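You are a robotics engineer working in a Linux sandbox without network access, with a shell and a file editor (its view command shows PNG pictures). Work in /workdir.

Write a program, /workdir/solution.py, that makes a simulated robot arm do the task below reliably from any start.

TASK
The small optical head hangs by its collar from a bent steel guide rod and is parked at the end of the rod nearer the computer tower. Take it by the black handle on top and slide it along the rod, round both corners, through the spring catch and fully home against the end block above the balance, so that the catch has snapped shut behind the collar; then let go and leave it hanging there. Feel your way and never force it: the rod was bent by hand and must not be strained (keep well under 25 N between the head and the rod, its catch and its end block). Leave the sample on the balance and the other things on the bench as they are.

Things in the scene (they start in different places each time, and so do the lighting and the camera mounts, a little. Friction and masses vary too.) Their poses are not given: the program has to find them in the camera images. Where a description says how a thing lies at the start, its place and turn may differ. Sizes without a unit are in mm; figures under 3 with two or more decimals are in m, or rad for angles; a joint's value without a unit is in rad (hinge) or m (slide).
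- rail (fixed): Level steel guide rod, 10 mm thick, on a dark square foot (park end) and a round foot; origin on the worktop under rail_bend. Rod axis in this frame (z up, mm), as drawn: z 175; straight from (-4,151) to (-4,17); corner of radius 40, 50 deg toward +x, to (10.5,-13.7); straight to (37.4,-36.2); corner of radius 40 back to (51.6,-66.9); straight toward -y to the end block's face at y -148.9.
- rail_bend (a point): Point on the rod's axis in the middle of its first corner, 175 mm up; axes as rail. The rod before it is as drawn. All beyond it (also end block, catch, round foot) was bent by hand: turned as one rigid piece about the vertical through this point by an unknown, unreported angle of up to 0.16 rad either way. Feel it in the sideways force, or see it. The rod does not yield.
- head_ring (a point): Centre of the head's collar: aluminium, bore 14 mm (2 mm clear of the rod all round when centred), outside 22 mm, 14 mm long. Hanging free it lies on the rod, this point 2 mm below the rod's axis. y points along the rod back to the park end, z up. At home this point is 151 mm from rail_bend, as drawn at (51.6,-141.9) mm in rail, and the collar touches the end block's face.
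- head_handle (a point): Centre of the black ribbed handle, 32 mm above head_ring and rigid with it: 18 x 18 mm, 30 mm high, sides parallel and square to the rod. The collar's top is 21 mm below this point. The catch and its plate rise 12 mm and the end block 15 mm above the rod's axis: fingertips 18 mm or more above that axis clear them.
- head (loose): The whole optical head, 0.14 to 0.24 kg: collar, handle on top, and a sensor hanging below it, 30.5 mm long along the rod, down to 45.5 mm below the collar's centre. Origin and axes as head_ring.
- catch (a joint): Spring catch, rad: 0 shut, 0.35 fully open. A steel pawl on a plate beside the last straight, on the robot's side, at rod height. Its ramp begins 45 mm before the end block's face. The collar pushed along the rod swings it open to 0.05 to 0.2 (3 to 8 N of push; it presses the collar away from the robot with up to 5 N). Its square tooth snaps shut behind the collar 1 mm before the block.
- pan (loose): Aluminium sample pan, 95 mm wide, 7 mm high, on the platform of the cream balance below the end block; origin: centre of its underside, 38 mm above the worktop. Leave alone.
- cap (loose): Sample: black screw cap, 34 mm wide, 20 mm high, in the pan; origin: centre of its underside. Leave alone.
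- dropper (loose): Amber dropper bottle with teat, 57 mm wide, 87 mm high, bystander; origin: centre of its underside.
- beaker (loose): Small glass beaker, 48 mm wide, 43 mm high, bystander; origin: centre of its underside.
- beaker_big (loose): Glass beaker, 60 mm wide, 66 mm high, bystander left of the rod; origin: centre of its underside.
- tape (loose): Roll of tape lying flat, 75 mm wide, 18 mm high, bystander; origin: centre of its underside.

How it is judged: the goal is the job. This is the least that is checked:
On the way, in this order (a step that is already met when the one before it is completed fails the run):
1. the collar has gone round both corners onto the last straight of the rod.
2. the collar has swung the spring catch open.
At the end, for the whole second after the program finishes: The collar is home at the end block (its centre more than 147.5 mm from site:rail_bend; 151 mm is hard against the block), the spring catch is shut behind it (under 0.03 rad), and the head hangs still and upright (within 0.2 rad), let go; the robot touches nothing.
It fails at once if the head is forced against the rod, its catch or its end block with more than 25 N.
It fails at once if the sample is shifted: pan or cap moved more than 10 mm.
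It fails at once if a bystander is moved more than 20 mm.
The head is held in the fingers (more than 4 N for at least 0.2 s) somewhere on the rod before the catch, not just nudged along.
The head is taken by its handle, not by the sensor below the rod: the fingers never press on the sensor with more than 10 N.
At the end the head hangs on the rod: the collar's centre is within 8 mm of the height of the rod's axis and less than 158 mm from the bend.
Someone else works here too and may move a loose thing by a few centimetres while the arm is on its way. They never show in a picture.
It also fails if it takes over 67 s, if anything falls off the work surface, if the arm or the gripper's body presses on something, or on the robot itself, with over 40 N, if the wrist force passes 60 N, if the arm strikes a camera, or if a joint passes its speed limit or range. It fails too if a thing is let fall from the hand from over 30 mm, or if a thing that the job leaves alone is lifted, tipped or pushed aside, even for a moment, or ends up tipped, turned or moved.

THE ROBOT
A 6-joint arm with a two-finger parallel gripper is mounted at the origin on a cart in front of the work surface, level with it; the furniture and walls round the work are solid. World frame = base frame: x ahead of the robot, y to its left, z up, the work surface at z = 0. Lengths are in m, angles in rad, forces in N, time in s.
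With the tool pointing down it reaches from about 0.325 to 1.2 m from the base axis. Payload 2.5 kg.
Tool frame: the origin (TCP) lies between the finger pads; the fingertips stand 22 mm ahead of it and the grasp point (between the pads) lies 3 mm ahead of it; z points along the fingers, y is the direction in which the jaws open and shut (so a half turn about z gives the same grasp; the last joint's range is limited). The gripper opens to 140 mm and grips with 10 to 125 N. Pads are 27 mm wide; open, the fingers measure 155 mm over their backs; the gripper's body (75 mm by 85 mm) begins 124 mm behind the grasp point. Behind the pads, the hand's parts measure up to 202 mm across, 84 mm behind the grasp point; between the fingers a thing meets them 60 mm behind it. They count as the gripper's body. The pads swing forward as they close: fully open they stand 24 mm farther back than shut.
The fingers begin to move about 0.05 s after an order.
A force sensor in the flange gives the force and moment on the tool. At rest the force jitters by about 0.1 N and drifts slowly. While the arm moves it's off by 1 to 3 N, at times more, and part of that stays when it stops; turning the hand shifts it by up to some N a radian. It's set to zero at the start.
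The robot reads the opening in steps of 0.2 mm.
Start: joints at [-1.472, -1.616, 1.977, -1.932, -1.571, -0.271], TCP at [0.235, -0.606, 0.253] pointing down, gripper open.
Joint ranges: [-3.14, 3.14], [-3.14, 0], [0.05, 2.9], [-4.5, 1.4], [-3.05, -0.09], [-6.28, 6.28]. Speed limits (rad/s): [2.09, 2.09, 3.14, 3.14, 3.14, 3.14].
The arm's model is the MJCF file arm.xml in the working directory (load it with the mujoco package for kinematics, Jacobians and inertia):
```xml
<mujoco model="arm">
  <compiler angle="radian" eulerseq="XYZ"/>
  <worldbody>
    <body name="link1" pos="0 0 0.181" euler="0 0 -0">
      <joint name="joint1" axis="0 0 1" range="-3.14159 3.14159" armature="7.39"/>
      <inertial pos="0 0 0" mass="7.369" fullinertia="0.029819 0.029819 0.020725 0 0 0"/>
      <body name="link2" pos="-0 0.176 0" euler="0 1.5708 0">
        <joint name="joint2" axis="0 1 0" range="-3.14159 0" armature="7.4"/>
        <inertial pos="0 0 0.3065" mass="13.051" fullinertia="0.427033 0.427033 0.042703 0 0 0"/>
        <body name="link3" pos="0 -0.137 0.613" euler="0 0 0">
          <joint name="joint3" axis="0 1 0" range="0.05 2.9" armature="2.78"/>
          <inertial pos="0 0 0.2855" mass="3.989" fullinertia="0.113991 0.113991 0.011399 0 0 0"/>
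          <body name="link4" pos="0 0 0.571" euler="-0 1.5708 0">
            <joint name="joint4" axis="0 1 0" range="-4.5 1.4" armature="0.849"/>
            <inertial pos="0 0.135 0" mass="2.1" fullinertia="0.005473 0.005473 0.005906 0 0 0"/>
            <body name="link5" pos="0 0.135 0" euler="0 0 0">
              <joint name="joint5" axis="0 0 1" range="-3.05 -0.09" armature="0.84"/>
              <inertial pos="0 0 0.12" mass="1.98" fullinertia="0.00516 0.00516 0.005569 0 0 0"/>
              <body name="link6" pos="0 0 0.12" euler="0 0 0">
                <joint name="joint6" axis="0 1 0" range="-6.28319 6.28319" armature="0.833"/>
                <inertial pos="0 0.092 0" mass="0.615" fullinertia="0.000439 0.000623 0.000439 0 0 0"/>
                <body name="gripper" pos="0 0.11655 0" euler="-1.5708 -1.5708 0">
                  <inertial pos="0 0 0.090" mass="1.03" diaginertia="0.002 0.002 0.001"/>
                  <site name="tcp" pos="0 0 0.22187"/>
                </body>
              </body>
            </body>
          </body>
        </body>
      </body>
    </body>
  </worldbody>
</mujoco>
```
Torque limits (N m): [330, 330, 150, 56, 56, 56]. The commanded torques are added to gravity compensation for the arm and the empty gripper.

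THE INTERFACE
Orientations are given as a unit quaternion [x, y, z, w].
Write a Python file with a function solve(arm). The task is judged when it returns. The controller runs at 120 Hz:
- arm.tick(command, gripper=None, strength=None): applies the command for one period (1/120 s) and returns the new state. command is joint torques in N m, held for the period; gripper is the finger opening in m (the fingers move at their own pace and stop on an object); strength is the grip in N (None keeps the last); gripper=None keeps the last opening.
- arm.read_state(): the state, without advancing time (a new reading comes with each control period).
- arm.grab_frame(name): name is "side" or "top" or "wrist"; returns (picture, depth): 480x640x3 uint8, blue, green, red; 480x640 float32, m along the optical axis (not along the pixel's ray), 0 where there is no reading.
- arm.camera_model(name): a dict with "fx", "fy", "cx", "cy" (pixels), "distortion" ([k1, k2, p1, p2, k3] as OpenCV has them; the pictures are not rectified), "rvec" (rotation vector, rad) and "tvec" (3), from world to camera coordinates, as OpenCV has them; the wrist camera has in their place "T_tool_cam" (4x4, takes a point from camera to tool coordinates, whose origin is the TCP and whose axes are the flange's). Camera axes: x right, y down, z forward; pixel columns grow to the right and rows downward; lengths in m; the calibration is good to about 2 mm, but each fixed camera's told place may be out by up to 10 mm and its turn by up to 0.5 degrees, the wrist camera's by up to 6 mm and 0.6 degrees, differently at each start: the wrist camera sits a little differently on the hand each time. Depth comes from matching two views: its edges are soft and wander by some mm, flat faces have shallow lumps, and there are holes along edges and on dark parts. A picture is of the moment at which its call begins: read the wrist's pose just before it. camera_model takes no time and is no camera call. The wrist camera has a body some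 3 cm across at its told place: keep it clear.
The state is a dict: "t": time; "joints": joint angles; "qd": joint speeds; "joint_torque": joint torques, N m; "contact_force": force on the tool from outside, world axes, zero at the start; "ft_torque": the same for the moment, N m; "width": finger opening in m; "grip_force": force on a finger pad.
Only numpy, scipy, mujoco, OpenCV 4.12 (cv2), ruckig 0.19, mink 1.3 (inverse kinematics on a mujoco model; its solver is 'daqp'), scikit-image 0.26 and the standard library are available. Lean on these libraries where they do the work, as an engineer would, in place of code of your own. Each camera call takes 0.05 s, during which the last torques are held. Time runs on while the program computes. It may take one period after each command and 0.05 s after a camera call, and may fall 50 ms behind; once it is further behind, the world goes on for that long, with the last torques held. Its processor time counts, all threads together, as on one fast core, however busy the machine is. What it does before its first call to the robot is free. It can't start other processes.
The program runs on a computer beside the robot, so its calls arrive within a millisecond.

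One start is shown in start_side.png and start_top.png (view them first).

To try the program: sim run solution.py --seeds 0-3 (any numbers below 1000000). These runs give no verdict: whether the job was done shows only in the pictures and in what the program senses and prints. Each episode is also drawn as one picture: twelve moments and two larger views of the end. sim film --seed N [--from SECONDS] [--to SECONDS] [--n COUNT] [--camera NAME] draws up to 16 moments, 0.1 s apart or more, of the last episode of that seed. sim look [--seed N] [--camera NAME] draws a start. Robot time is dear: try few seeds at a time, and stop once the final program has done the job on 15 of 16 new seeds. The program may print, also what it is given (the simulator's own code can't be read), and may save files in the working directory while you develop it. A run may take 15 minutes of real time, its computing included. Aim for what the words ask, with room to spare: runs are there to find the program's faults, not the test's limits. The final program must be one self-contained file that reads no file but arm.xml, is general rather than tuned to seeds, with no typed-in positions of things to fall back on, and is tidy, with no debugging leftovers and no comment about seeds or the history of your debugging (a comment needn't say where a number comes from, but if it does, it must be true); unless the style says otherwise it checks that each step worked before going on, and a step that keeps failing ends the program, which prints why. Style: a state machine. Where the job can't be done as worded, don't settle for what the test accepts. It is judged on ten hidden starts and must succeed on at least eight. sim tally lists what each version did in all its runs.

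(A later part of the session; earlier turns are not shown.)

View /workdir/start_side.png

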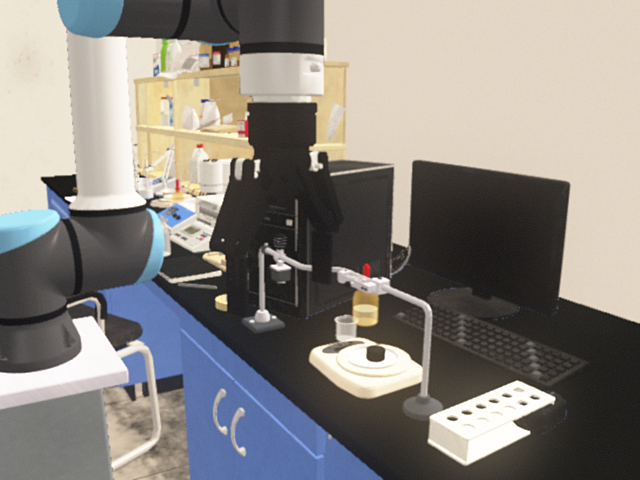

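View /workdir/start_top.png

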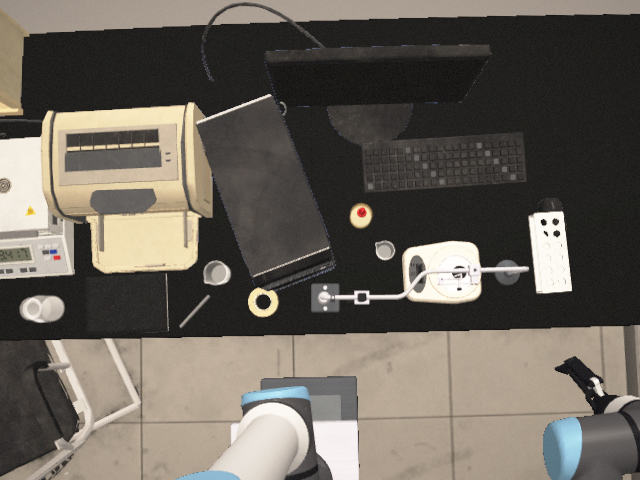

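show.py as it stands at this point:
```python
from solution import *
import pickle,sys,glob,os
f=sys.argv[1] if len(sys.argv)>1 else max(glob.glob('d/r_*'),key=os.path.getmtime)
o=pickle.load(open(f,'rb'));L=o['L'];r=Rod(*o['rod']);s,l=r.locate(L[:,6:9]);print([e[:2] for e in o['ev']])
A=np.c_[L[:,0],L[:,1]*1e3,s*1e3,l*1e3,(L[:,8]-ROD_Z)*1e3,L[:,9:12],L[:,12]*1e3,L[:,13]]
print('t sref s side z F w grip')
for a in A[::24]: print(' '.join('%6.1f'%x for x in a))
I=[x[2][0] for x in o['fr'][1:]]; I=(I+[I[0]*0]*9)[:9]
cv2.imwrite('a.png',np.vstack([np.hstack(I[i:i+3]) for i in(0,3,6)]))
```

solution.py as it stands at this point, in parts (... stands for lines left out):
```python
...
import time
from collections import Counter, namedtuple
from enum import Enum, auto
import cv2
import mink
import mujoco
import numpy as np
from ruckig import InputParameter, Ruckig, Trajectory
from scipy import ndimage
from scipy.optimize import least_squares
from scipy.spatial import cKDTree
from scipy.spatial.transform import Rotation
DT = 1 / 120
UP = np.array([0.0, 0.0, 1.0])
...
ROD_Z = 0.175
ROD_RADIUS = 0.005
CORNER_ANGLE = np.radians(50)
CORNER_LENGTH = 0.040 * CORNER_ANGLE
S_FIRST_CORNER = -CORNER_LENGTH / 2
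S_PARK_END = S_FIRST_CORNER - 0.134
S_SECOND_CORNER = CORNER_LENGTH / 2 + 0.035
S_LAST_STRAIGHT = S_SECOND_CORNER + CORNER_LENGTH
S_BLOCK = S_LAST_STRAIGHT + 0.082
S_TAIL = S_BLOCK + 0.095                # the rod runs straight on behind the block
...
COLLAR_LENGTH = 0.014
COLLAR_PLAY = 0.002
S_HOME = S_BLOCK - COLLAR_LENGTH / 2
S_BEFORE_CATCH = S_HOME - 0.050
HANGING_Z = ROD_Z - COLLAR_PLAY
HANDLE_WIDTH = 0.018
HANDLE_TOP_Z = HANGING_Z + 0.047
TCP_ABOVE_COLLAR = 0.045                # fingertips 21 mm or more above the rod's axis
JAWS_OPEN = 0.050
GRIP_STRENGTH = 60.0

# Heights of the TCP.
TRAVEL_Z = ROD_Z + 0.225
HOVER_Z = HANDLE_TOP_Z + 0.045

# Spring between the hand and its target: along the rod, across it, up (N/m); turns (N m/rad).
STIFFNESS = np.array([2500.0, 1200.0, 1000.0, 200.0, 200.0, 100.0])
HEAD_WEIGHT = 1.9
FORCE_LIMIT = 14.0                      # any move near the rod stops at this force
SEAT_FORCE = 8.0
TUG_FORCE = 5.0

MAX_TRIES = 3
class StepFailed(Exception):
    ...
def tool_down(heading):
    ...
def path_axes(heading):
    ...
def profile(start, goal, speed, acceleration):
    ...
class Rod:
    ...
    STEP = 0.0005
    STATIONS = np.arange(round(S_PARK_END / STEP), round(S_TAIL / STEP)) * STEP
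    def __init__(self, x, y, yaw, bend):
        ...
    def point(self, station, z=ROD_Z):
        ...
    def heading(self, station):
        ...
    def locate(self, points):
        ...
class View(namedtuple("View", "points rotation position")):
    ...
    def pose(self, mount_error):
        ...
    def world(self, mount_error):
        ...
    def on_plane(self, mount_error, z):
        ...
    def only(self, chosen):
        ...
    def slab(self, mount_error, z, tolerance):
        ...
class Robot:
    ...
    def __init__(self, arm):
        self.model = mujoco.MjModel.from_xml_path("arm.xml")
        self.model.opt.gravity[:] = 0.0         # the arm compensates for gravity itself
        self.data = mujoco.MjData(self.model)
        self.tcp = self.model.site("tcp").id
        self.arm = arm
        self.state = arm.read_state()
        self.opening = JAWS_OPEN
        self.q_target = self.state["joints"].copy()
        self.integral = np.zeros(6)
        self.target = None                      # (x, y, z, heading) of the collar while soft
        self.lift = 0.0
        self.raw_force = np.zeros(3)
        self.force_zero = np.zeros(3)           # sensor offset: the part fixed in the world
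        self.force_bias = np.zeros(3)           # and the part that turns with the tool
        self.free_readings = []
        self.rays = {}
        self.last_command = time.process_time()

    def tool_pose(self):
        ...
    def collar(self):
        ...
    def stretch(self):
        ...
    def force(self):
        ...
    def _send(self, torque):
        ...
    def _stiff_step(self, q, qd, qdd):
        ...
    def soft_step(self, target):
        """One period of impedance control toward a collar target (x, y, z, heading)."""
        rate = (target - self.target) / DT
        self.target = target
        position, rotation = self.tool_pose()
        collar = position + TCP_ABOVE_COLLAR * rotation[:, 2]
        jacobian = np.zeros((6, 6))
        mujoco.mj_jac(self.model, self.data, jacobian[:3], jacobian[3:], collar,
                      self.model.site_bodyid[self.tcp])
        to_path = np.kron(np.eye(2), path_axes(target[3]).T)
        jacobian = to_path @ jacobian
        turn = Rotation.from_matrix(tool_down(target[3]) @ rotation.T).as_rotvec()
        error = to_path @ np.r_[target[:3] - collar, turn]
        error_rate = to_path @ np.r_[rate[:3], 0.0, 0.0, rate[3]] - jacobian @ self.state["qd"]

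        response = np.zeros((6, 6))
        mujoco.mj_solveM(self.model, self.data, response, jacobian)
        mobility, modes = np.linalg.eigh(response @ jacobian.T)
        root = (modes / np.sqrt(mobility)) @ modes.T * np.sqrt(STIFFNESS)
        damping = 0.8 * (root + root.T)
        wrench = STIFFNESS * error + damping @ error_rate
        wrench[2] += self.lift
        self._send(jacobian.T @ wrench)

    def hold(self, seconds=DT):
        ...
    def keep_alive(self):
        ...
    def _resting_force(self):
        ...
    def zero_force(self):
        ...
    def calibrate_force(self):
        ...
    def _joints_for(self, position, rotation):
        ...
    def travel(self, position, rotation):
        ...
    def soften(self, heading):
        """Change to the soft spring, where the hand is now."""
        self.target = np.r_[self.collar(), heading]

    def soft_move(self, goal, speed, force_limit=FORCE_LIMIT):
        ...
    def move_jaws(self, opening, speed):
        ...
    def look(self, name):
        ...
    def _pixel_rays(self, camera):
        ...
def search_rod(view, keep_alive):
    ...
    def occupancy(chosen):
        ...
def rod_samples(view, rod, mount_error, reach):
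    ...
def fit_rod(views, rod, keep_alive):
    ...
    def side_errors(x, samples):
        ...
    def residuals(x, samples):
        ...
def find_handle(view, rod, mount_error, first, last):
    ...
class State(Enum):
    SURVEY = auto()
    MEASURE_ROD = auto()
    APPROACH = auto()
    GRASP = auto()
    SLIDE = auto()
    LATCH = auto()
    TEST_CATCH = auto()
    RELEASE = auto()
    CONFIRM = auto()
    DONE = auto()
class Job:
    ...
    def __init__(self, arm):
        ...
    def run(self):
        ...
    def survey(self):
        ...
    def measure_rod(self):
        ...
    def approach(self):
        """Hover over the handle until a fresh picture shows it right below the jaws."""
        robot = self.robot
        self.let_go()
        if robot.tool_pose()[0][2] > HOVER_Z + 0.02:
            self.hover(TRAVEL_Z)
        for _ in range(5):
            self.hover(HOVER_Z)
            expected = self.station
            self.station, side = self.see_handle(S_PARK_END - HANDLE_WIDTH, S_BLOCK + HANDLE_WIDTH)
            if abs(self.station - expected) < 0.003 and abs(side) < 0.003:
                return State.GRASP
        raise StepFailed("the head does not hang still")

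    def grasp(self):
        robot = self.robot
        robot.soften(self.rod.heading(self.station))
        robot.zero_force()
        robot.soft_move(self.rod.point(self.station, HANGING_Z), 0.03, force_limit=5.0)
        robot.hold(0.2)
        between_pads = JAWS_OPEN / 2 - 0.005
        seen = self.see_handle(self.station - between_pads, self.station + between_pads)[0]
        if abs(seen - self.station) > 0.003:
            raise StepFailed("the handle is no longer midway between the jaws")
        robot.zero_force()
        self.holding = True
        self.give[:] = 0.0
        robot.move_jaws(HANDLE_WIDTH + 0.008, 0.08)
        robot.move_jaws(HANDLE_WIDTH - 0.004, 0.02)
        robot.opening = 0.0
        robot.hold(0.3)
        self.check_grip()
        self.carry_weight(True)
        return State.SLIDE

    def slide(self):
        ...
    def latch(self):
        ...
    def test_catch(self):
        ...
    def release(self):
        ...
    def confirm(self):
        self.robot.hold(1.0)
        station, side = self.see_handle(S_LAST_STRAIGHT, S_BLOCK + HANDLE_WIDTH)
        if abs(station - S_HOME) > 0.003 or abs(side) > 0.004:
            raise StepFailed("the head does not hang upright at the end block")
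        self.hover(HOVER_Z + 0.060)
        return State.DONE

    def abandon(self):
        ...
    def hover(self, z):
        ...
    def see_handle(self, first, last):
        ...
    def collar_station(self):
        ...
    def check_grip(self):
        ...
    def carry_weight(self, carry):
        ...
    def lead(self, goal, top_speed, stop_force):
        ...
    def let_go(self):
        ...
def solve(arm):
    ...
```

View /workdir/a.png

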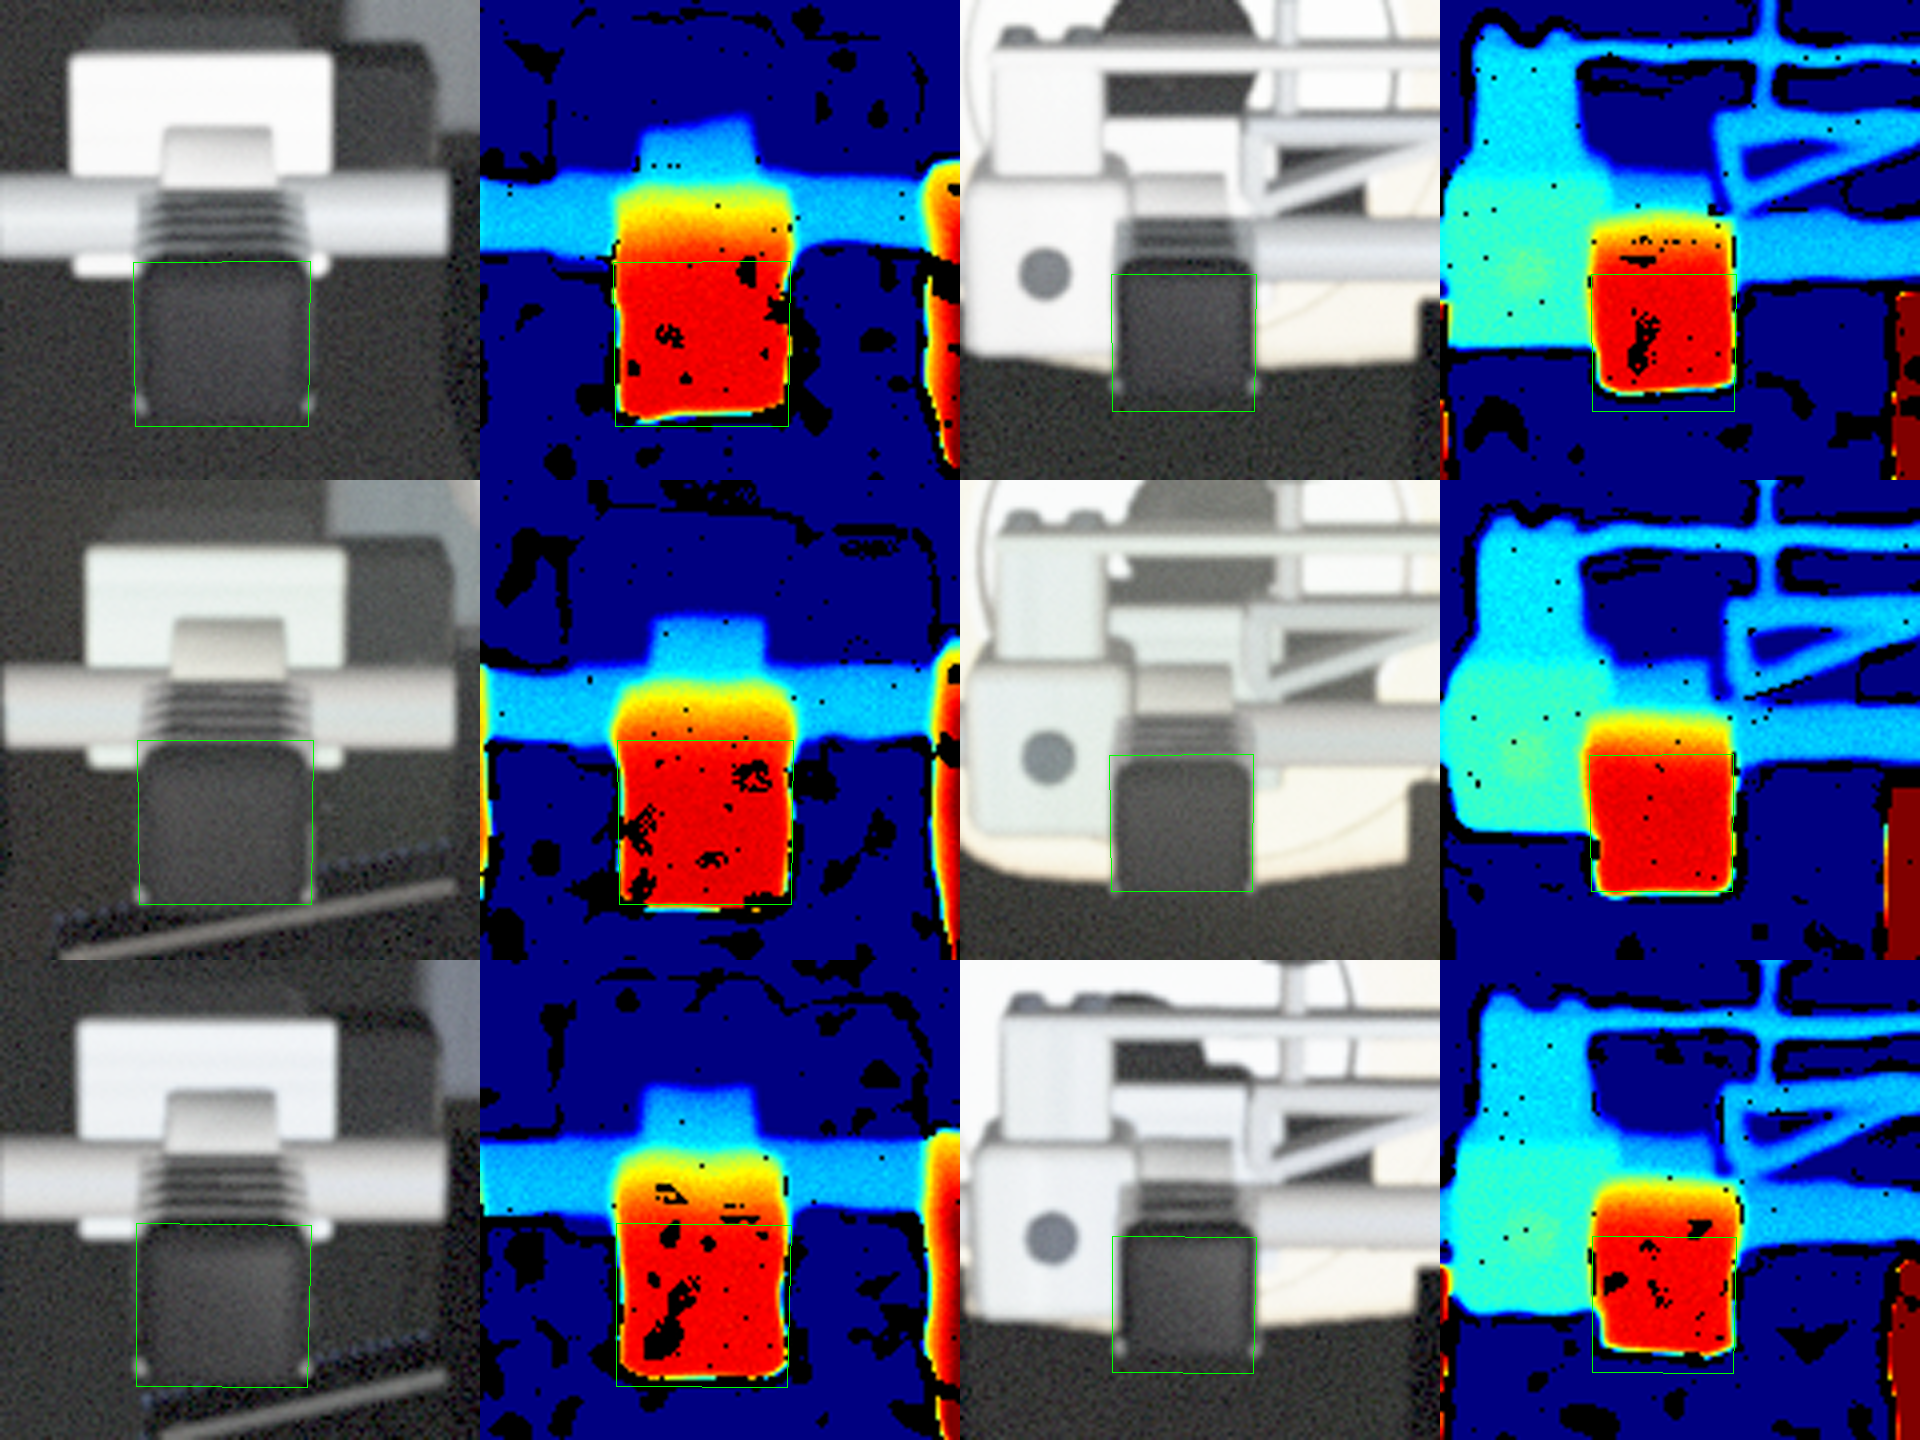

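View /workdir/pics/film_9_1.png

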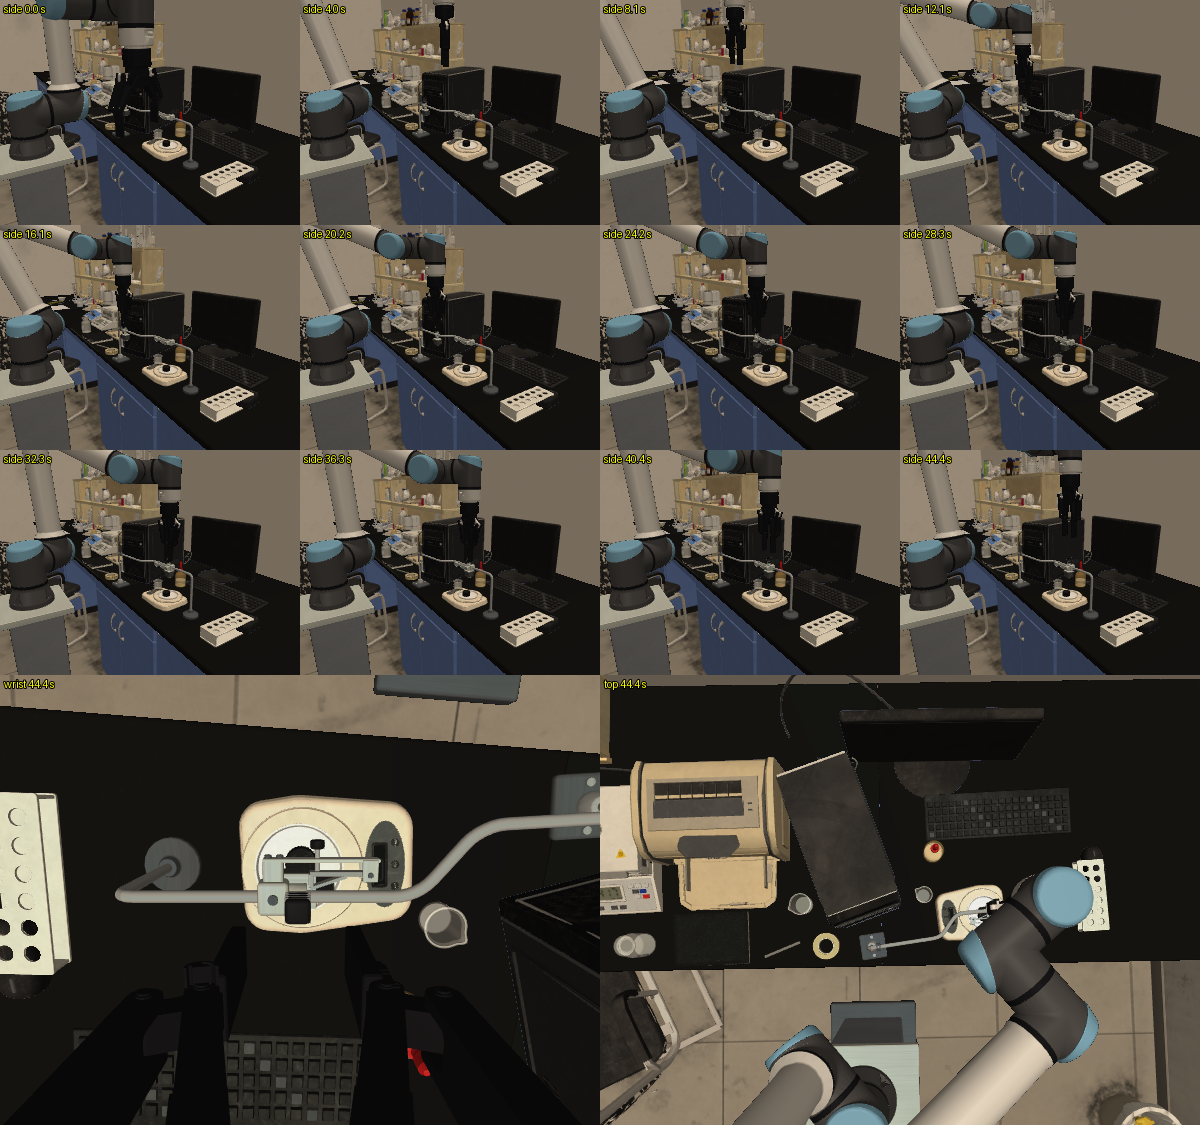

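```bash
cd /workdir; python3 - <<'E'
s=open('solution.py').read()
def R(a,b):
    global s
    assert s.count(a)==1,a
    s=s.replace(a,b)
R('''        self.lift = 0.0
''','''        self.smoothed_rate = np.zeros(6)
        self.lift = 0.0
''')
R('''        rate = (target - self.target) / DT
''','''        change = target - self.target
        rate = np.r_[change[:3], 0.0, 0.0, change[3]] / DT
        acceleration = 0.3 * (rate - self.smoothed_rate) / DT
        self.smoothed_rate += acceleration * DT
''')
R("to_path @ np.r_[rate[:3], 0.0, 0.0, rate[3]] -","to_path @ rate -")
R('''        root = (modes / np.sqrt(mobility)) @ modes.T * np.sqrt(STIFFNESS)
''','''        inertia = (modes / mobility) @ modes.T
        root = (modes / np.sqrt(mobility)) @ modes.T * np.sqrt(STIFFNESS)
''')
R("+ damping @ error_rate","+ damping @ error_rate + inertia @ to_path @ acceleration")
R('''np.r_[self.collar(), heading]
''','''np.r_[self.collar(), heading]
        self.smoothed_rate[:] = 0.0
''')
R('''        self.robot.hold(1.0)
        station, side = self.see_handle(S_LAST_STRAIGHT, S_BLOCK + HANDLE_WIDTH)
        if abs(station - S_HOME) > 0.003 or abs(side) > 0.004:
''','''        """Watch the head until it hangs still, and see that it is home."""
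        for _ in range(8):
            sightings = [self.see_handle(S_LAST_STRAIGHT, S_BLOCK + HANDLE_WIDTH) for _ in range(6)]
            if np.ptp(sightings, axis=0).max() < 0.001:
                break
        else:
            raise StepFailed("the head keeps swinging")
        station, side = np.mean(sightings, axis=0)
        if abs(station - S_HOME) > 0.003 or abs(side) > 0.007:
''')
R("< 0.003 and abs(side) < 0.003","< 0.003 and abs(side) < 0.005")
open('solution.py','w').write(s)
E
cat solution.py wrap.txt > dev.py; sim run dev.py --seeds 0; python3 show.py | awk 'NR<3||(NR>40&&NR<105)||(NR>122&&NR<145)'
cat > sw.py <<'E'
import pickle,sys,glob,os,cv2,numpy as np
for f in sys.argv[1:] or [max(glob.glob('d/r_*'),key=os.path.getmtime)]:
    o=pickle.load(open(f,'rb')); k=[e[0] for e in o['ev']]; n=k[k.index('release'):].count('see_handle')
    G=[cv2.cvtColor(x[2][0],cv2.COLOR_BGR2GRAY).astype(np.float32) for x in o['fr'][-n:]]
    cv2.imwrite('a.png',cv2.resize(np.vstack([np.hstack([g[190:330,270:370] for g in G[-6:]]),np.hstack([128+2*(g-G[-1])[190:330,270:370] for g in G[-6:]])]),None,fx=3,fy=3))
E
python3 sw.py
```

View /workdir/a.png

```text
seed 0: ran (43.47 s)
  peaks (forces smoothed over 0.04 s; joint_speed as a share of its limit): {'wrist_N': 8.24, 'joint_speed': 0.7}
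  printed:
    The rod is bent by +0.107 rad.
    Done: the head hangs at the end block and the catch is shut behind it.
    d/r_18279544.pkl rod [ 0.4567 -0.2674 -0.1483  0.1072] mount [-0.8 -1.8 -1.2  6.   4.6  2.5]
    handle [[-113.3, -0.8], [-113.3, -0.8], [162.2, -0.8], [162.2, -0.8], [162.2, -0.8], [162.1, -0.8], [162.5, -1.2], [162.1, -0.5]]
    Fmax slide [1.4 1.1 3.1] all [8.  2.8 4.5] s-home 0.4 tug -1.7 catch side 1.8 give [0. 0.]
seed 0 drawn, picture: /workdir/pics/film_10_0.png
1 run
[('survey', 0.72), ('measure_rod', 8.93), ('see_handle', 10.96), ('approach', 10.96), ('see_handle', 13.49), ('grasp', 15.85), ('slide', 25.91), ('latch', 32.81), ('test_catch', 36.07), ('release', 40.67), ('see_handle', 40.77), ('see_handle', 40.88), ('see_handle', 40.98), ('see_handle', 41.08), ('see_handle', 41.17), ('see_handle', 41.27), ('confirm', 42.17)]
t sref s side z F w grip
  18.8  -45.7  -45.7    0.1    0.0   -0.5   -0.2   -2.2   15.2   58.9
  19.0  -40.7  -40.7    0.0    0.0    0.0    0.1   -2.4   15.2   58.9
  19.2  -35.7  -35.7    0.0    0.0   -0.5   -0.3   -2.1   15.2   58.9
  19.4  -30.7  -30.7    0.0    0.0   -0.1   -0.4   -2.8   15.2   58.9
  19.6  -25.7  -25.7    0.0    0.0   -0.8    0.3   -2.2   15.2   58.9
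  19.8  -20.7  -20.7    0.1    0.0   -0.5   -0.2   -2.1   15.2   58.9
  20.0  -15.7  -15.7    0.1    0.0   -0.3    0.0   -2.1   15.2   58.9
  20.2  -10.7  -10.7    0.1    0.1   -0.1   -0.0   -2.0   15.2   58.9
  20.4   -5.7   -5.8    0.2    0.1   -0.2    0.0   -2.0   15.2   58.9
  20.6   -0.7   -0.8    0.3    0.1   -0.2    0.4   -2.3   15.2   58.9
  20.8    4.3    4.3    0.4    0.0   -0.3   -0.4   -2.2   15.2   58.8
  21.0    9.3    9.3    0.5    0.0   -0.2   -0.1   -2.2   15.2   58.8
  21.2   14.3   14.3    0.5    0.0   -0.4    0.3   -1.8   15.2   58.8
  21.4   19.3   19.4    0.4    0.0   -0.6    0.5   -2.0   15.2   58.8
  21.6   24.3   24.3    0.3    0.0   -0.5    0.6   -2.5   15.2   58.8
  21.8   29.3   29.3    0.2    0.0   -0.7    0.9   -2.2   15.2   58.8
  22.0   34.3   34.3    0.1    0.0   -0.8    0.3   -2.0   15.2   58.8
  22.2   39.3   39.3   -0.0    0.0   -0.6    0.4   -2.5   15.2   58.8
  22.4   44.3   44.3   -0.1    0.1   -0.8    0.7   -2.2   15.2   58.8
  22.6   49.3   49.3   -0.1    0.0   -0.7    0.2   -2.1   15.2   58.8
  22.8   54.3   54.3   -0.2    0.0   -0.7    0.5   -2.3   15.2   58.8
  23.0   59.3   59.3   -0.3    0.0   -0.9   -0.2   -2.2   15.2   58.8
  23.2   64.3   64.4   -0.4    0.0   -1.4   -0.2   -2.4   15.2   58.8
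  23.4   69.3   69.4   -0.4    0.0   -0.7    0.3   -2.1   15.2   58.8
  23.6   74.3   74.4   -0.5    0.0   -0.3    0.8   -2.3   15.2   58.8
  23.8   79.3   79.5   -0.5    0.0   -0.9    0.4   -2.1   15.2   58.8
  24.0   84.3   84.5   -0.5    0.0   -0.4    0.0   -2.4   15.2   58.8
  24.2   89.3   89.5   -0.4    0.0   -0.4    0.1   -2.0   15.2   58.8
  24.4   94.3   94.4   -0.3    0.0   -0.2   -0.1   -2.0   15.2   58.8
  24.6   99.3   99.4   -0.3    0.0   -0.8   -0.0   -1.8   15.2   58.8
  24.8  104.3  104.4   -0.2    0.0   -0.7   -0.6   -2.2   15.2   58.8
  25.0  108.9  109.0   -0.1   -0.0   -0.2   -0.2   -2.3   15.2   58.8
  25.2  111.6  111.7   -0.1   -0.0   -0.3   -0.0   -2.4   15.2   58.8
  25.4  112.4  112.3   -0.0   -0.0   -0.4   -0.1   -2.4   15.2   58.8
  25.6  112.4  112.3   -0.0    0.0   -0.4   -0.1   -2.3   15.2   58.8
  25.8  112.4  112.3   -0.0   -0.0   -0.5   -0.1   -2.3   15.2   58.8
  26.0  112.6  112.6   -0.0    0.0   -0.0   -0.0    0.1   15.2   58.8
  26.2  114.5  114.5   -0.0    0.0    0.3   -0.1   -0.1   15.2   58.8
  26.4  116.9  116.9   -0.0   -0.0    0.5   -0.1   -0.1   15.2   58.8
  26.6  119.3  119.3   -0.0   -0.0    0.3   -0.3   -0.0   15.2   58.8
  26.8  121.7  121.7   -0.0   -0.0    0.4   -0.1   -0.2   15.2   58.8
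  27.0  124.1  124.1   -0.0    0.0    0.2   -0.3    0.0   15.2   58.8
  27.2  126.5  126.5   -0.0    0.0    0.1    0.0   -0.0   15.2   58.8
  27.4  128.9  128.9   -0.0   -0.0   -0.0    0.3   -0.2   15.2   58.8
  27.6  131.3  131.3    0.0   -0.0   -0.3    0.3    0.2   15.2   58.8
  27.8  133.7  133.5    0.5    0.0   -0.9    1.3   -0.0   15.2   58.8
  28.0  136.1  135.6    1.1    0.1   -1.4    2.1    0.0   15.2   58.8
  28.2  138.5  137.9    1.6    0.1   -1.6    2.5   -0.1   15.2   58.8
  28.4  140.9  140.3    1.8    0.0   -1.6    2.5    0.2   15.2   58.8
  28.6  143.3  142.7    1.8   -0.0   -1.4    2.5   -0.3   15.2   58.8
  28.8  145.7  145.1    1.8   -0.0   -1.7    2.2    0.1   15.2   58.8
  29.0  148.1  147.7    1.8    0.1   -0.8    2.4    0.2   15.2   58.8
  29.2  150.5  150.2    1.8    0.0   -0.3    2.2    0.1   15.2   58.8
  29.4  152.9  152.6    1.8    0.0   -0.6    2.1   -0.0   15.2   58.8
  29.6  155.3  155.0    1.7    0.0   -0.8    1.8   -0.2   15.2   58.8
  29.8  157.2  156.9    1.7   -0.0   -0.9    2.1   -0.1   15.2   58.8
  30.0  157.7  157.5    1.7    0.0   -1.1    2.3   -0.1   15.2   58.8
  30.2  158.5  158.2    1.7    0.0   -0.8    2.3    0.1   15.2   58.8
  30.4  159.3  159.1    1.7    0.0   -0.9    2.5   -0.1   15.2   58.8
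  30.6  160.1  159.9    1.7    0.0   -0.7    2.5    0.1   15.2   58.8
  30.8  160.9  160.7    1.7   -0.0   -0.8    2.3    0.2   15.2   58.9
  31.0  161.7  161.8    0.8   -0.1    0.2    0.1    0.4   15.2   58.9
  31.2  162.5  162.5    0.5   -0.1   -0.6    0.4    0.4   15.2   58.9
  31.4  163.3  162.6    0.5   -0.1   -2.9    0.8    0.3   15.2   58.9
  35.2  161.9  162.0    0.1    0.0    0.2    0.2    0.1   15.2   59.2
  35.4  162.7  162.5    0.1   -0.0   -0.8    0.2    0.3   15.2   59.2
  35.6  163.3  162.6    0.1   -0.0   -2.5    0.1    0.3   15.2   59.2
  35.8  163.8  162.6    0.1   -0.0   -3.4    0.1    0.1   15.2   59.2
  36.0  164.1  162.7    0.1   -0.0   -3.8    0.0    0.2   15.2   59.2
  36.2  164.2  162.6    0.1   -0.0   -2.4    0.1   -0.1   15.2   59.2
  36.4  164.2  162.4    0.0    0.1    0.3    0.1    0.0   15.2   59.2
  36.6  164.2  162.4   -0.0   -0.3    0.1    0.0    0.3   15.2   59.2
  36.8  164.2  162.5   -0.0   -1.7   -0.7   -0.7    3.7   15.2   59.8
  37.0  164.2  162.5   -0.1   -1.6    0.0    0.2    1.3   15.2   59.3
  37.2  164.2  162.5   -0.1   -1.6   -0.0   -0.1    2.4   15.2   59.4
  37.4  164.2  162.5   -0.1   -1.6   -0.1   -0.1    2.5   15.2   59.4
  37.6  164.2  162.5   -0.1   -1.8    0.0   -0.0    2.1   16.7   27.5
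  37.8  164.2  162.6   -0.0   -2.0    0.5   -0.0    2.2   19.5    0.0
  38.0  164.2  162.6    0.0   -2.0    0.5    0.1    2.2   22.4    0.0
  38.2  164.2  162.6    0.0   -2.0    0.6    0.1    2.2   24.1    0.0
  38.4  164.2  162.6    0.0   -2.0    0.6    0.1    2.2   33.1    0.0
  38.6  164.2  162.6    0.1   -2.0    0.5    0.1    2.2   47.8    0.0
  38.8  164.2  162.7    0.1   -2.0    0.5    0.1    2.2   50.0    0.0
  39.0  164.2  162.7    0.1   -1.9    0.3    0.1    2.1   50.0    0.0
  39.2  164.2  162.7    0.1    0.5   -0.1   -0.3    1.6   50.0    0.0
  39.4  164.2  162.7    0.1    6.9    0.1    0.1    1.8   50.0    0.0
[ WARN:0@0.060] global loadsave.cpp:1063 imwrite_ Unsupported depth image for selected encoder is fallbacked to CV_8U.
```

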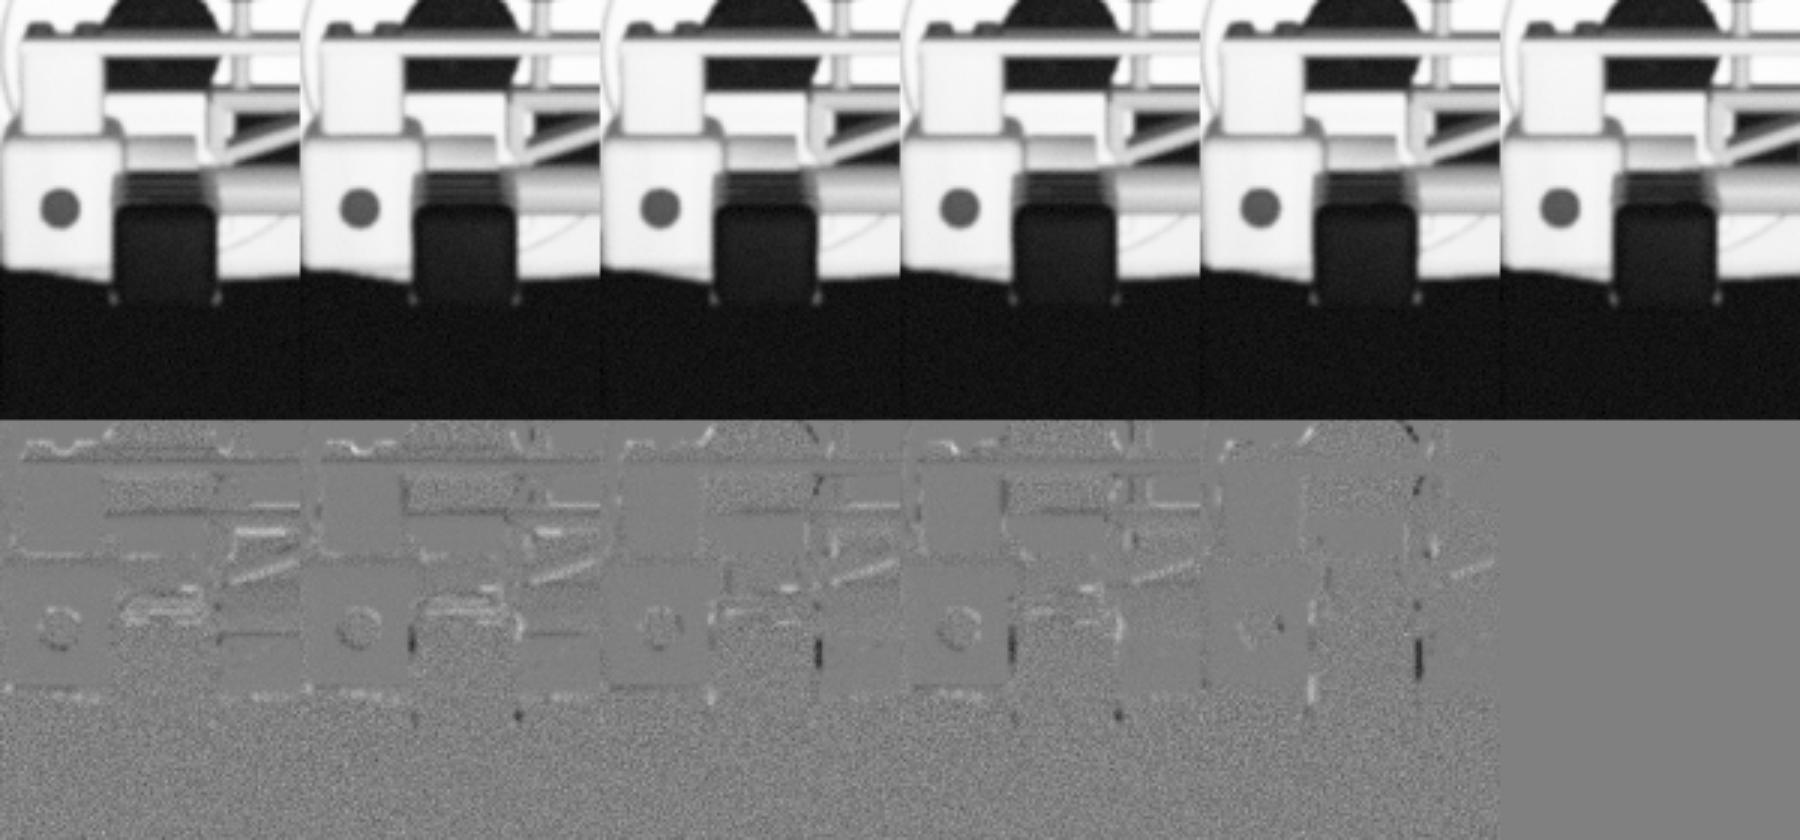

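```bash
cd /workdir; sed -i 's/\[2500.0, 1200.0,/[2500.0, 2500.0,/; s/axis=0).max() < 0.001:/axis=0).max() < 0.0015:/' solution.py
(cat solution.py; cat <<'E'
_g=Job.grasp
def g(s):
    x=_g(s); s.rod=Rod(*(s.rod.params+[0,0,0,0.04])); return x
Job.grasp=g
_a=Job.approach; once=[]
def a(s):
    x=_a(s)
    if not once: once.append(1); s.station+=0.028; s.hover(HOVER_Z)
    return x
Job.approach=a
E
cat wrap.txt) > fault.py; sim run fault.py --seeds 4; cat solution.py wrap.txt > dev.py; sim run dev.py --seeds 10-13
```

```text
seed 4: ran (47.67 s)
  peaks (forces smoothed over 0.04 s; joint_speed as a share of its limit): {'wrist_N': 10.94, 'joint_speed': 0.7}
  printed:
    The rod is bent by -0.012 rad.
    GRASP failed: the hand met something in its way
    Done: the head hangs at the end block and the catch is shut behind it.
    d/r_18544159.pkl rod [ 0.4255 -0.2614 -0.0895  0.0275] mount [ 1.3  2.4 -7.2  2.4  0.   2.5]
    handle [[-93.4, -1.2], [-91.5, -0.9], [-93.6, -1.0], [-93.6, -0.7], [164.0, -6.4], [164.0, -6.1], [164.0, -6.6], [163.6, -6.6], [164.0, -6.1], [163.8, -6.3]]
    Fmax slide [1.9 3.6 9.2] all [8.  8.  9.2] s-home 2.2 tug -0.1 catch side -3.6 give [-1.1  0. ]
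seed 4 drawn, picture: /workdir/pics/film_11_4.png
1 run
seed 10: ran (43.43 s)
  peaks (forces smoothed over 0.04 s; joint_speed as a share of its limit): {'wrist_N': 7.94, 'joint_speed': 0.7}
  printed:
    The rod is bent by -0.107 rad.
    Done: the head hangs at the end block and the catch is shut behind it.
    d/r_18707814.pkl rod [ 0.4332 -0.2126 -0.052  -0.1067] mount [ 4.9 -1.8 -5.4  2.5  2.   2.4]
    handle [[-105.6, -0.9], [-105.6, -1.4], [162.7, -1.2], [162.6, -1.4], [162.4, -1.4], [162.7, -1.4], [162.5, -1.2], [162.4, -1.4]]
    Fmax slide [0.8 0.7 2.9] all [8.  3.1 5.2] s-home 0.4 tug -1.7 catch side 1.1 give [0. 0.]
seed 11: ran (43.67 s)
  peaks (forces smoothed over 0.04 s; joint_speed as a share of its limit): {'wrist_N': 7.79, 'joint_speed': 0.7}
  printed:
    The rod is bent by -0.012 rad.
    Done: the head hangs at the end block and the catch is shut behind it.
    d/r_18709428.pkl rod [ 0.4225 -0.2828 -0.0423 -0.0118] mount [-0.7 -3.6 -6.   2.4 -5.9 -4.5]
    handle [[-116.3, -0.4], [-116.0, -0.6], [163.6, 0.1], [163.5, 0.1], [163.5, -0.2], [163.6, 0.1], [163.6, 0.4], [163.5, 0.4]]
    Fmax slide [0.9 0.9 2.3] all [8.  2.9 3.8] s-home 0.8 tug -1.3 catch side 1.1 give [0. 0.]
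seed 12: ran (43.47 s)
  peaks (forces smoothed over 0.04 s; joint_speed as a share of its limit): {'wrist_N': 8.2, 'joint_speed': 0.7}
  printed:
    The rod is bent by -0.156 rad.
    Done: the head hangs at the end block and the catch is shut behind it.
    d/r_18707131.pkl rod [ 0.4373 -0.2612 -0.0797 -0.1558] mount [ 0.1  0.2  1.4 -0.3  6.2 -2.8]
    handle [[-111.1, -1.6], [-111.5, -1.7], [162.5, -1.2], [162.7, -1.1], [162.3, -1.1], [162.5, -1.1], [162.7, -1.6], [162.7, -1.1]]
    Fmax slide [0.6 1.1 2.9] all [8.  3.3 4.5] s-home 0.6 tug -1.5 catch side 1.1 give [0. 0.]
seed 13: ran (44.27 s)
  peaks (forces smoothed over 0.04 s; joint_speed as a share of its limit): {'wrist_N': 8.46, 'joint_speed': 0.7}
  printed:
    The rod is bent by -0.003 rad.
    Done: the head hangs at the end block and the catch is shut behind it.
    d/r_18712226.pkl rod [ 0.4804 -0.2752  0.0684 -0.0034] mount [-1.  -1.1 -0.7 -4.3 -4.8 -4.8]
    handle [[-112.6, -1.1], [-112.7, -0.6], [162.6, -0.8], [162.6, -0.8], [162.8, -1.0], [162.5, -0.5], [162.9, -0.8], [162.8, -0.8]]
    Fmax slide [0.8 1.  2.9] all [8.  3.  4.2] s-home 1.0 tug -1.2 catch side 1.1 give [0. 0.]
seed 10 drawn, picture: /workdir/pics/film_15_10.png
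seed 11 drawn, picture: /workdir/pics/film_15_11.png
seed 12 drawn, picture: /workdir/pics/film_15_12.png
seed 13 drawn, picture: /workdir/pics/film_15_13.png
4 run
```

```bash
cd /workdir; for n in $(grep -oE '^[A-Z_]+ ' solution.py); do [ $(grep -cw $n solution.py) -lt 2 ] && echo unused $n; done; sed -i '/^UP = /d' solution.py; sim run solution.py --seeds 14-25 | grep -v drawn
python3 - <<'E'
import cv2,glob,numpy as np,os
I=[]
for s in range(10,26):
    im=cv2.imread(max(glob.glob(f'/workdir/pics/film_*_{s}.png'),key=os.path.getmtime))[780:960,190:430]
    im=cv2.resize(im,None,fx=2,fy=2,interpolation=cv2.INTER_CUBIC);cv2.putText(im,str(s),(5,25),0,.8,(0,255,255),2);I.append(im)
cv2.imwrite('/workdir/a.png',np.vstack([np.hstack(I[i:i+4]) for i in range(0,16,4)]))
E
```

View /workdir/a.png

```text
unused UP
seed 14: ran (42.83 s)
  peaks (forces smoothed over 0.04 s; joint_speed as a share of its limit): {'wrist_N': 7.99, 'joint_speed': 0.7}
  printed:
    The rod is bent by +0.104 rad.
    Done: the head hangs at the end block and the catch is shut behind it.
seed 15: ran (43.59 s)
  peaks (forces smoothed over 0.04 s; joint_speed as a share of its limit): {'wrist_N': 8.01, 'joint_speed': 0.7}
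  printed:
    The rod is bent by -0.150 rad.
    Done: the head hangs at the end block and the catch is shut behind it.
seed 16: ran (42.57 s)
  peaks (forces smoothed over 0.04 s; joint_speed as a share of its limit): {'wrist_N': 8.49, 'joint_speed': 0.7}
  printed:
    The rod is bent by +0.046 rad.
    Done: the head hangs at the end block and the catch is shut behind it.
seed 17: ran (43.3 s)
  peaks (forces smoothed over 0.04 s; joint_speed as a share of its limit): {'wrist_N': 8.64, 'joint_speed': 0.7}
  printed:
    The rod is bent by -0.088 rad.
    Done: the head hangs at the end block and the catch is shut behind it.
seed 18: ran (44.88 s)
  peaks (forces smoothed over 0.04 s; joint_speed as a share of its limit): {'wrist_N': 8.09, 'joint_speed': 0.7}
  printed:
    The rod is bent by +0.057 rad.
    Done: the head hangs at the end block and the catch is shut behind it.
seed 19: ran (44.53 s)
  peaks (forces smoothed over 0.04 s; joint_speed as a share of its limit): {'wrist_N': 8.12, 'joint_speed': 0.7}
  printed:
    The rod is bent by -0.063 rad.
    Done: the head hangs at the end block and the catch is shut behind it.
seed 20: ran (44.68 s)
  peaks (forces smoothed over 0.04 s; joint_speed as a share of its limit): {'wrist_N': 8.38, 'joint_speed': 0.7}
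  printed:
    The rod is bent by -0.032 rad.
    Done: the head hangs at the end block and the catch is shut behind it.
seed 21: ran (44.1 s)
  peaks (forces smoothed over 0.04 s; joint_speed as a share of its limit): {'wrist_N': 8.41, 'joint_speed': 0.7}
  printed:
    The rod is bent by +0.073 rad.
    Done: the head hangs at the end block and the catch is shut behind it.
seed 22: ran (44.11 s)
  peaks (forces smoothed over 0.04 s; joint_speed as a share of its limit): {'wrist_N': 8.84, 'joint_speed': 0.7}
  printed:
    The rod is bent by -0.005 rad.
    Done: the head hangs at the end block and the catch is shut behind it.
seed 23: ran (43.23 s)
  peaks (forces smoothed over 0.04 s; joint_speed as a share of its limit): {'wrist_N': 8.12, 'joint_speed': 0.7}
  printed:
    The rod is bent by +0.024 rad.
    Done: the head hangs at the end block and the catch is shut behind it.
seed 24: ran (43.02 s)
  peaks (forces smoothed over 0.04 s; joint_speed as a share of its limit): {'wrist_N': 8.43, 'joint_speed': 0.7}
  printed:
    The rod is bent by +0.101 rad.
    Done: the head hangs at the end block and the catch is shut behind it.
seed 25: ran (44.23 s)
  peaks (forces smoothed over 0.04 s; joint_speed as a share of its limit): {'wrist_N': 8.15, 'joint_speed': 0.7}
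  printed:
    The rod is bent by +0.033 rad.
    Done: the head hangs at the end block and the catch is shut behind it.
12 run
```

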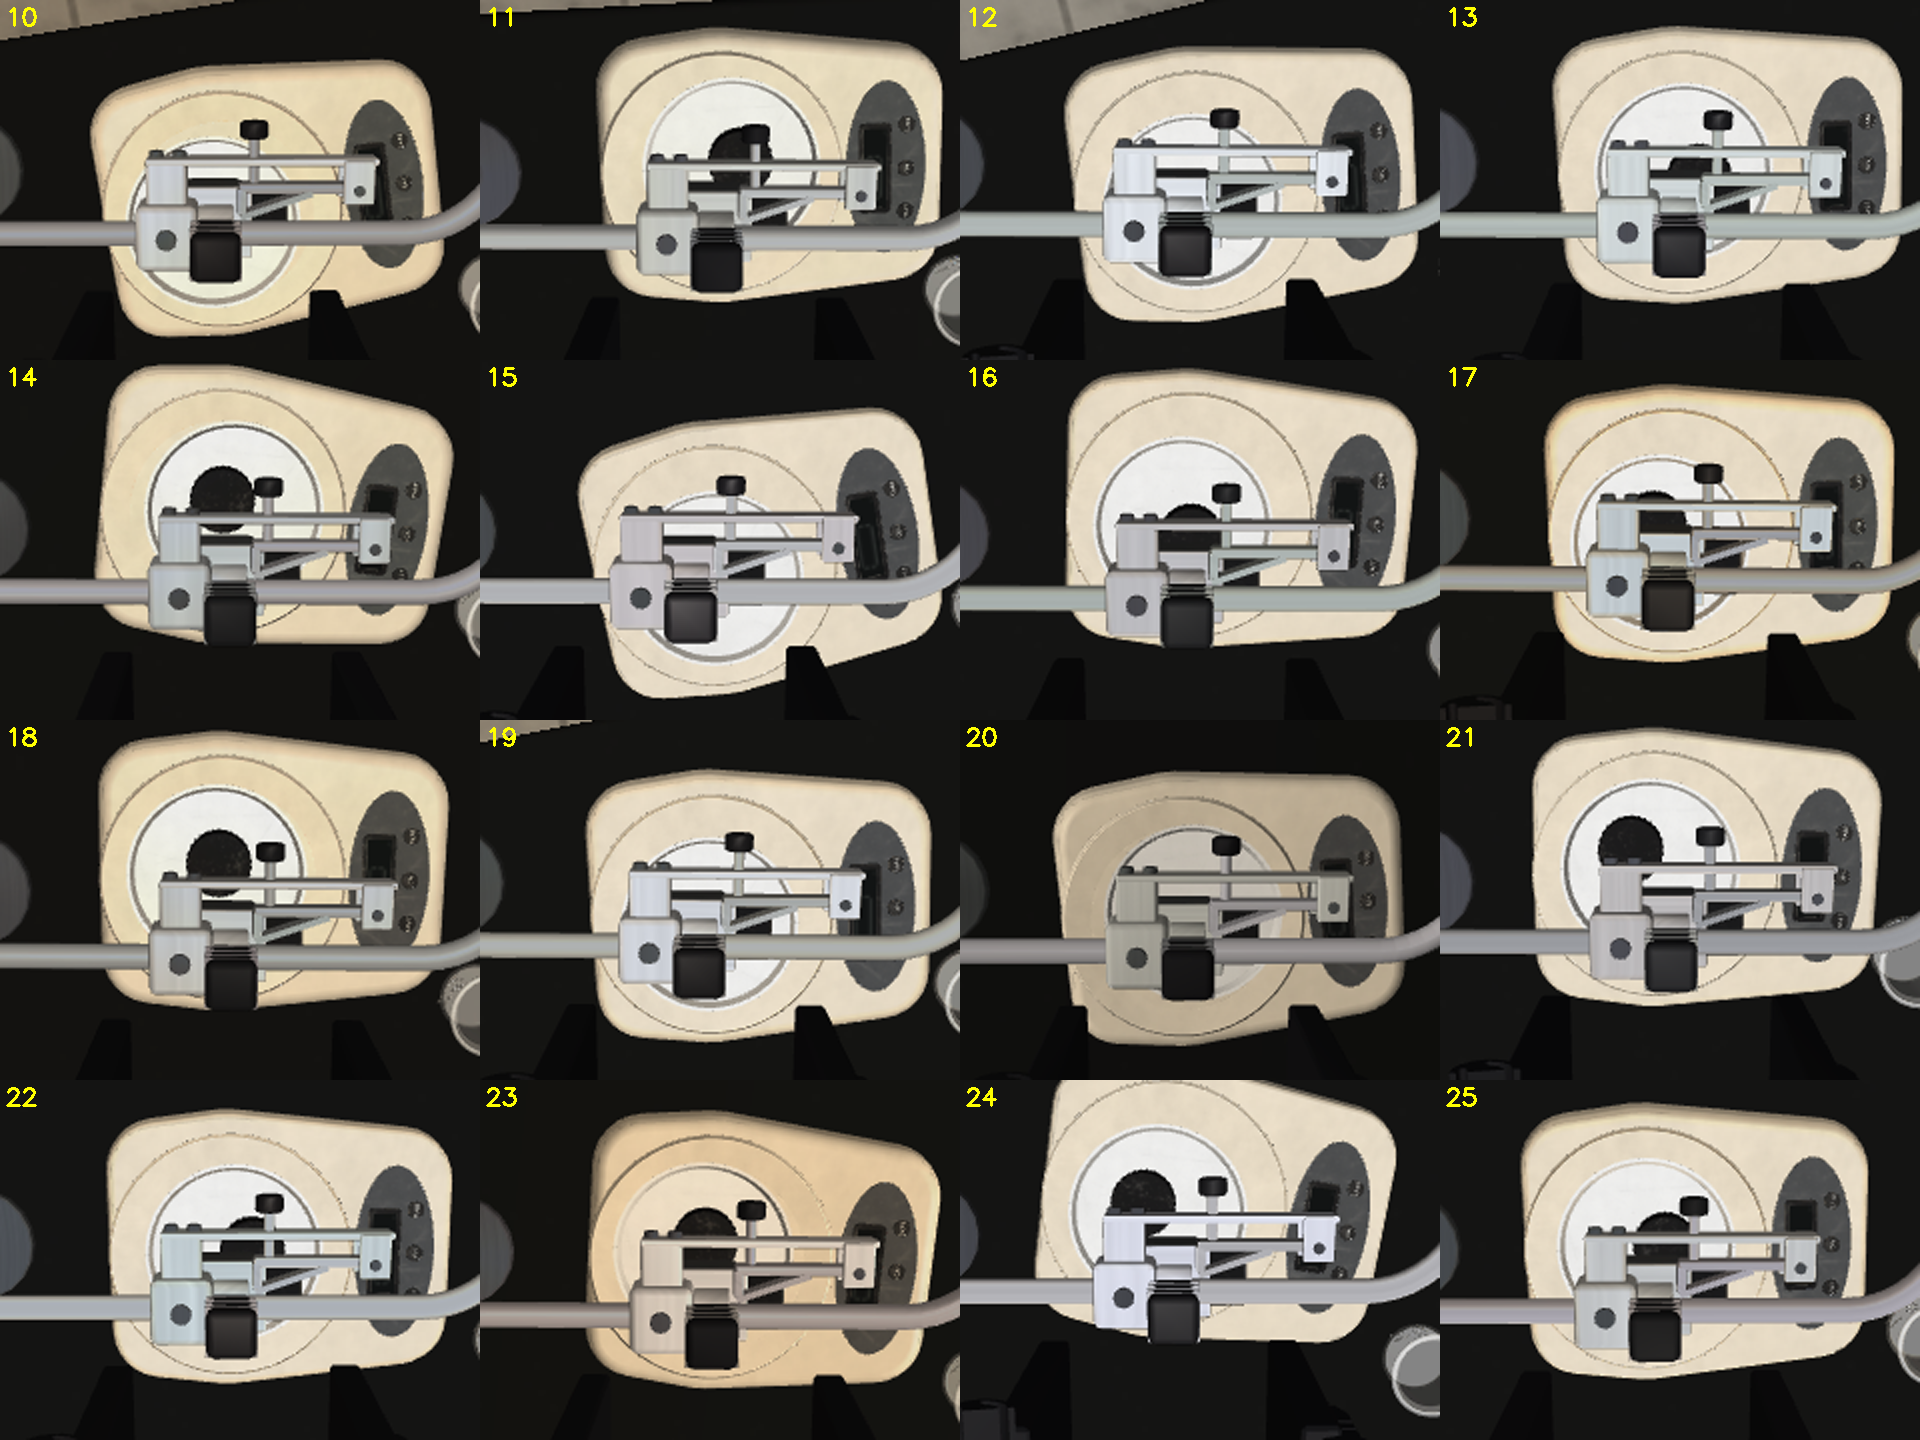

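```bash
cd /workdir; sim tally; rm -rf d a.png an.py an2.py base.py probe.py off.py h.py sw.py show.py wrap.txt dev.py fault.py __pycache__; grep -nE 'seed|pickle|open\(|debug' solution.py; ls
```

```text
version 1, probe.py: 3 runs, on seeds 0-2; peak wrist force 0 N, highest fall 0 mm, largest shift of a thing to be left alone 0 mm
version 2, probe.py: 1 runs, on seeds 2; peak wrist force 2 N, highest fall 0 mm, largest shift of a thing to be left alone 0 mm
version 3, dev.py: 1 runs, on seeds 0; peak wrist force 8 N, highest fall 0 mm, largest shift of a thing to be left alone 0 mm
version 4, dev.py: 4 runs, on seeds 0-3; peak wrist force 8 N, highest fall 0 mm, largest shift of a thing to be left alone 0 mm
version 5, dev.py: 1 runs, on seeds 0; peak wrist force 8 N, highest fall 0 mm, largest shift of a thing to be left alone 0 mm
version 6, fault.py: 1 runs, on seeds 4; peak wrist force 11 N, highest fall 0 mm, largest shift of a thing to be left alone 0 mm
version 7, dev.py: 4 runs, on seeds 10-13; peak wrist force 8 N, highest fall 0 mm, largest shift of a thing to be left alone 0 mm
version 8, solution.py as it stands: 12 runs, on seeds 14-25; peak wrist force 9 N, highest fall 0 mm, largest shift of a thing to be left alone 0 mm
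arm.xml
pics
solution.py
start_side.png
start_top.png
```

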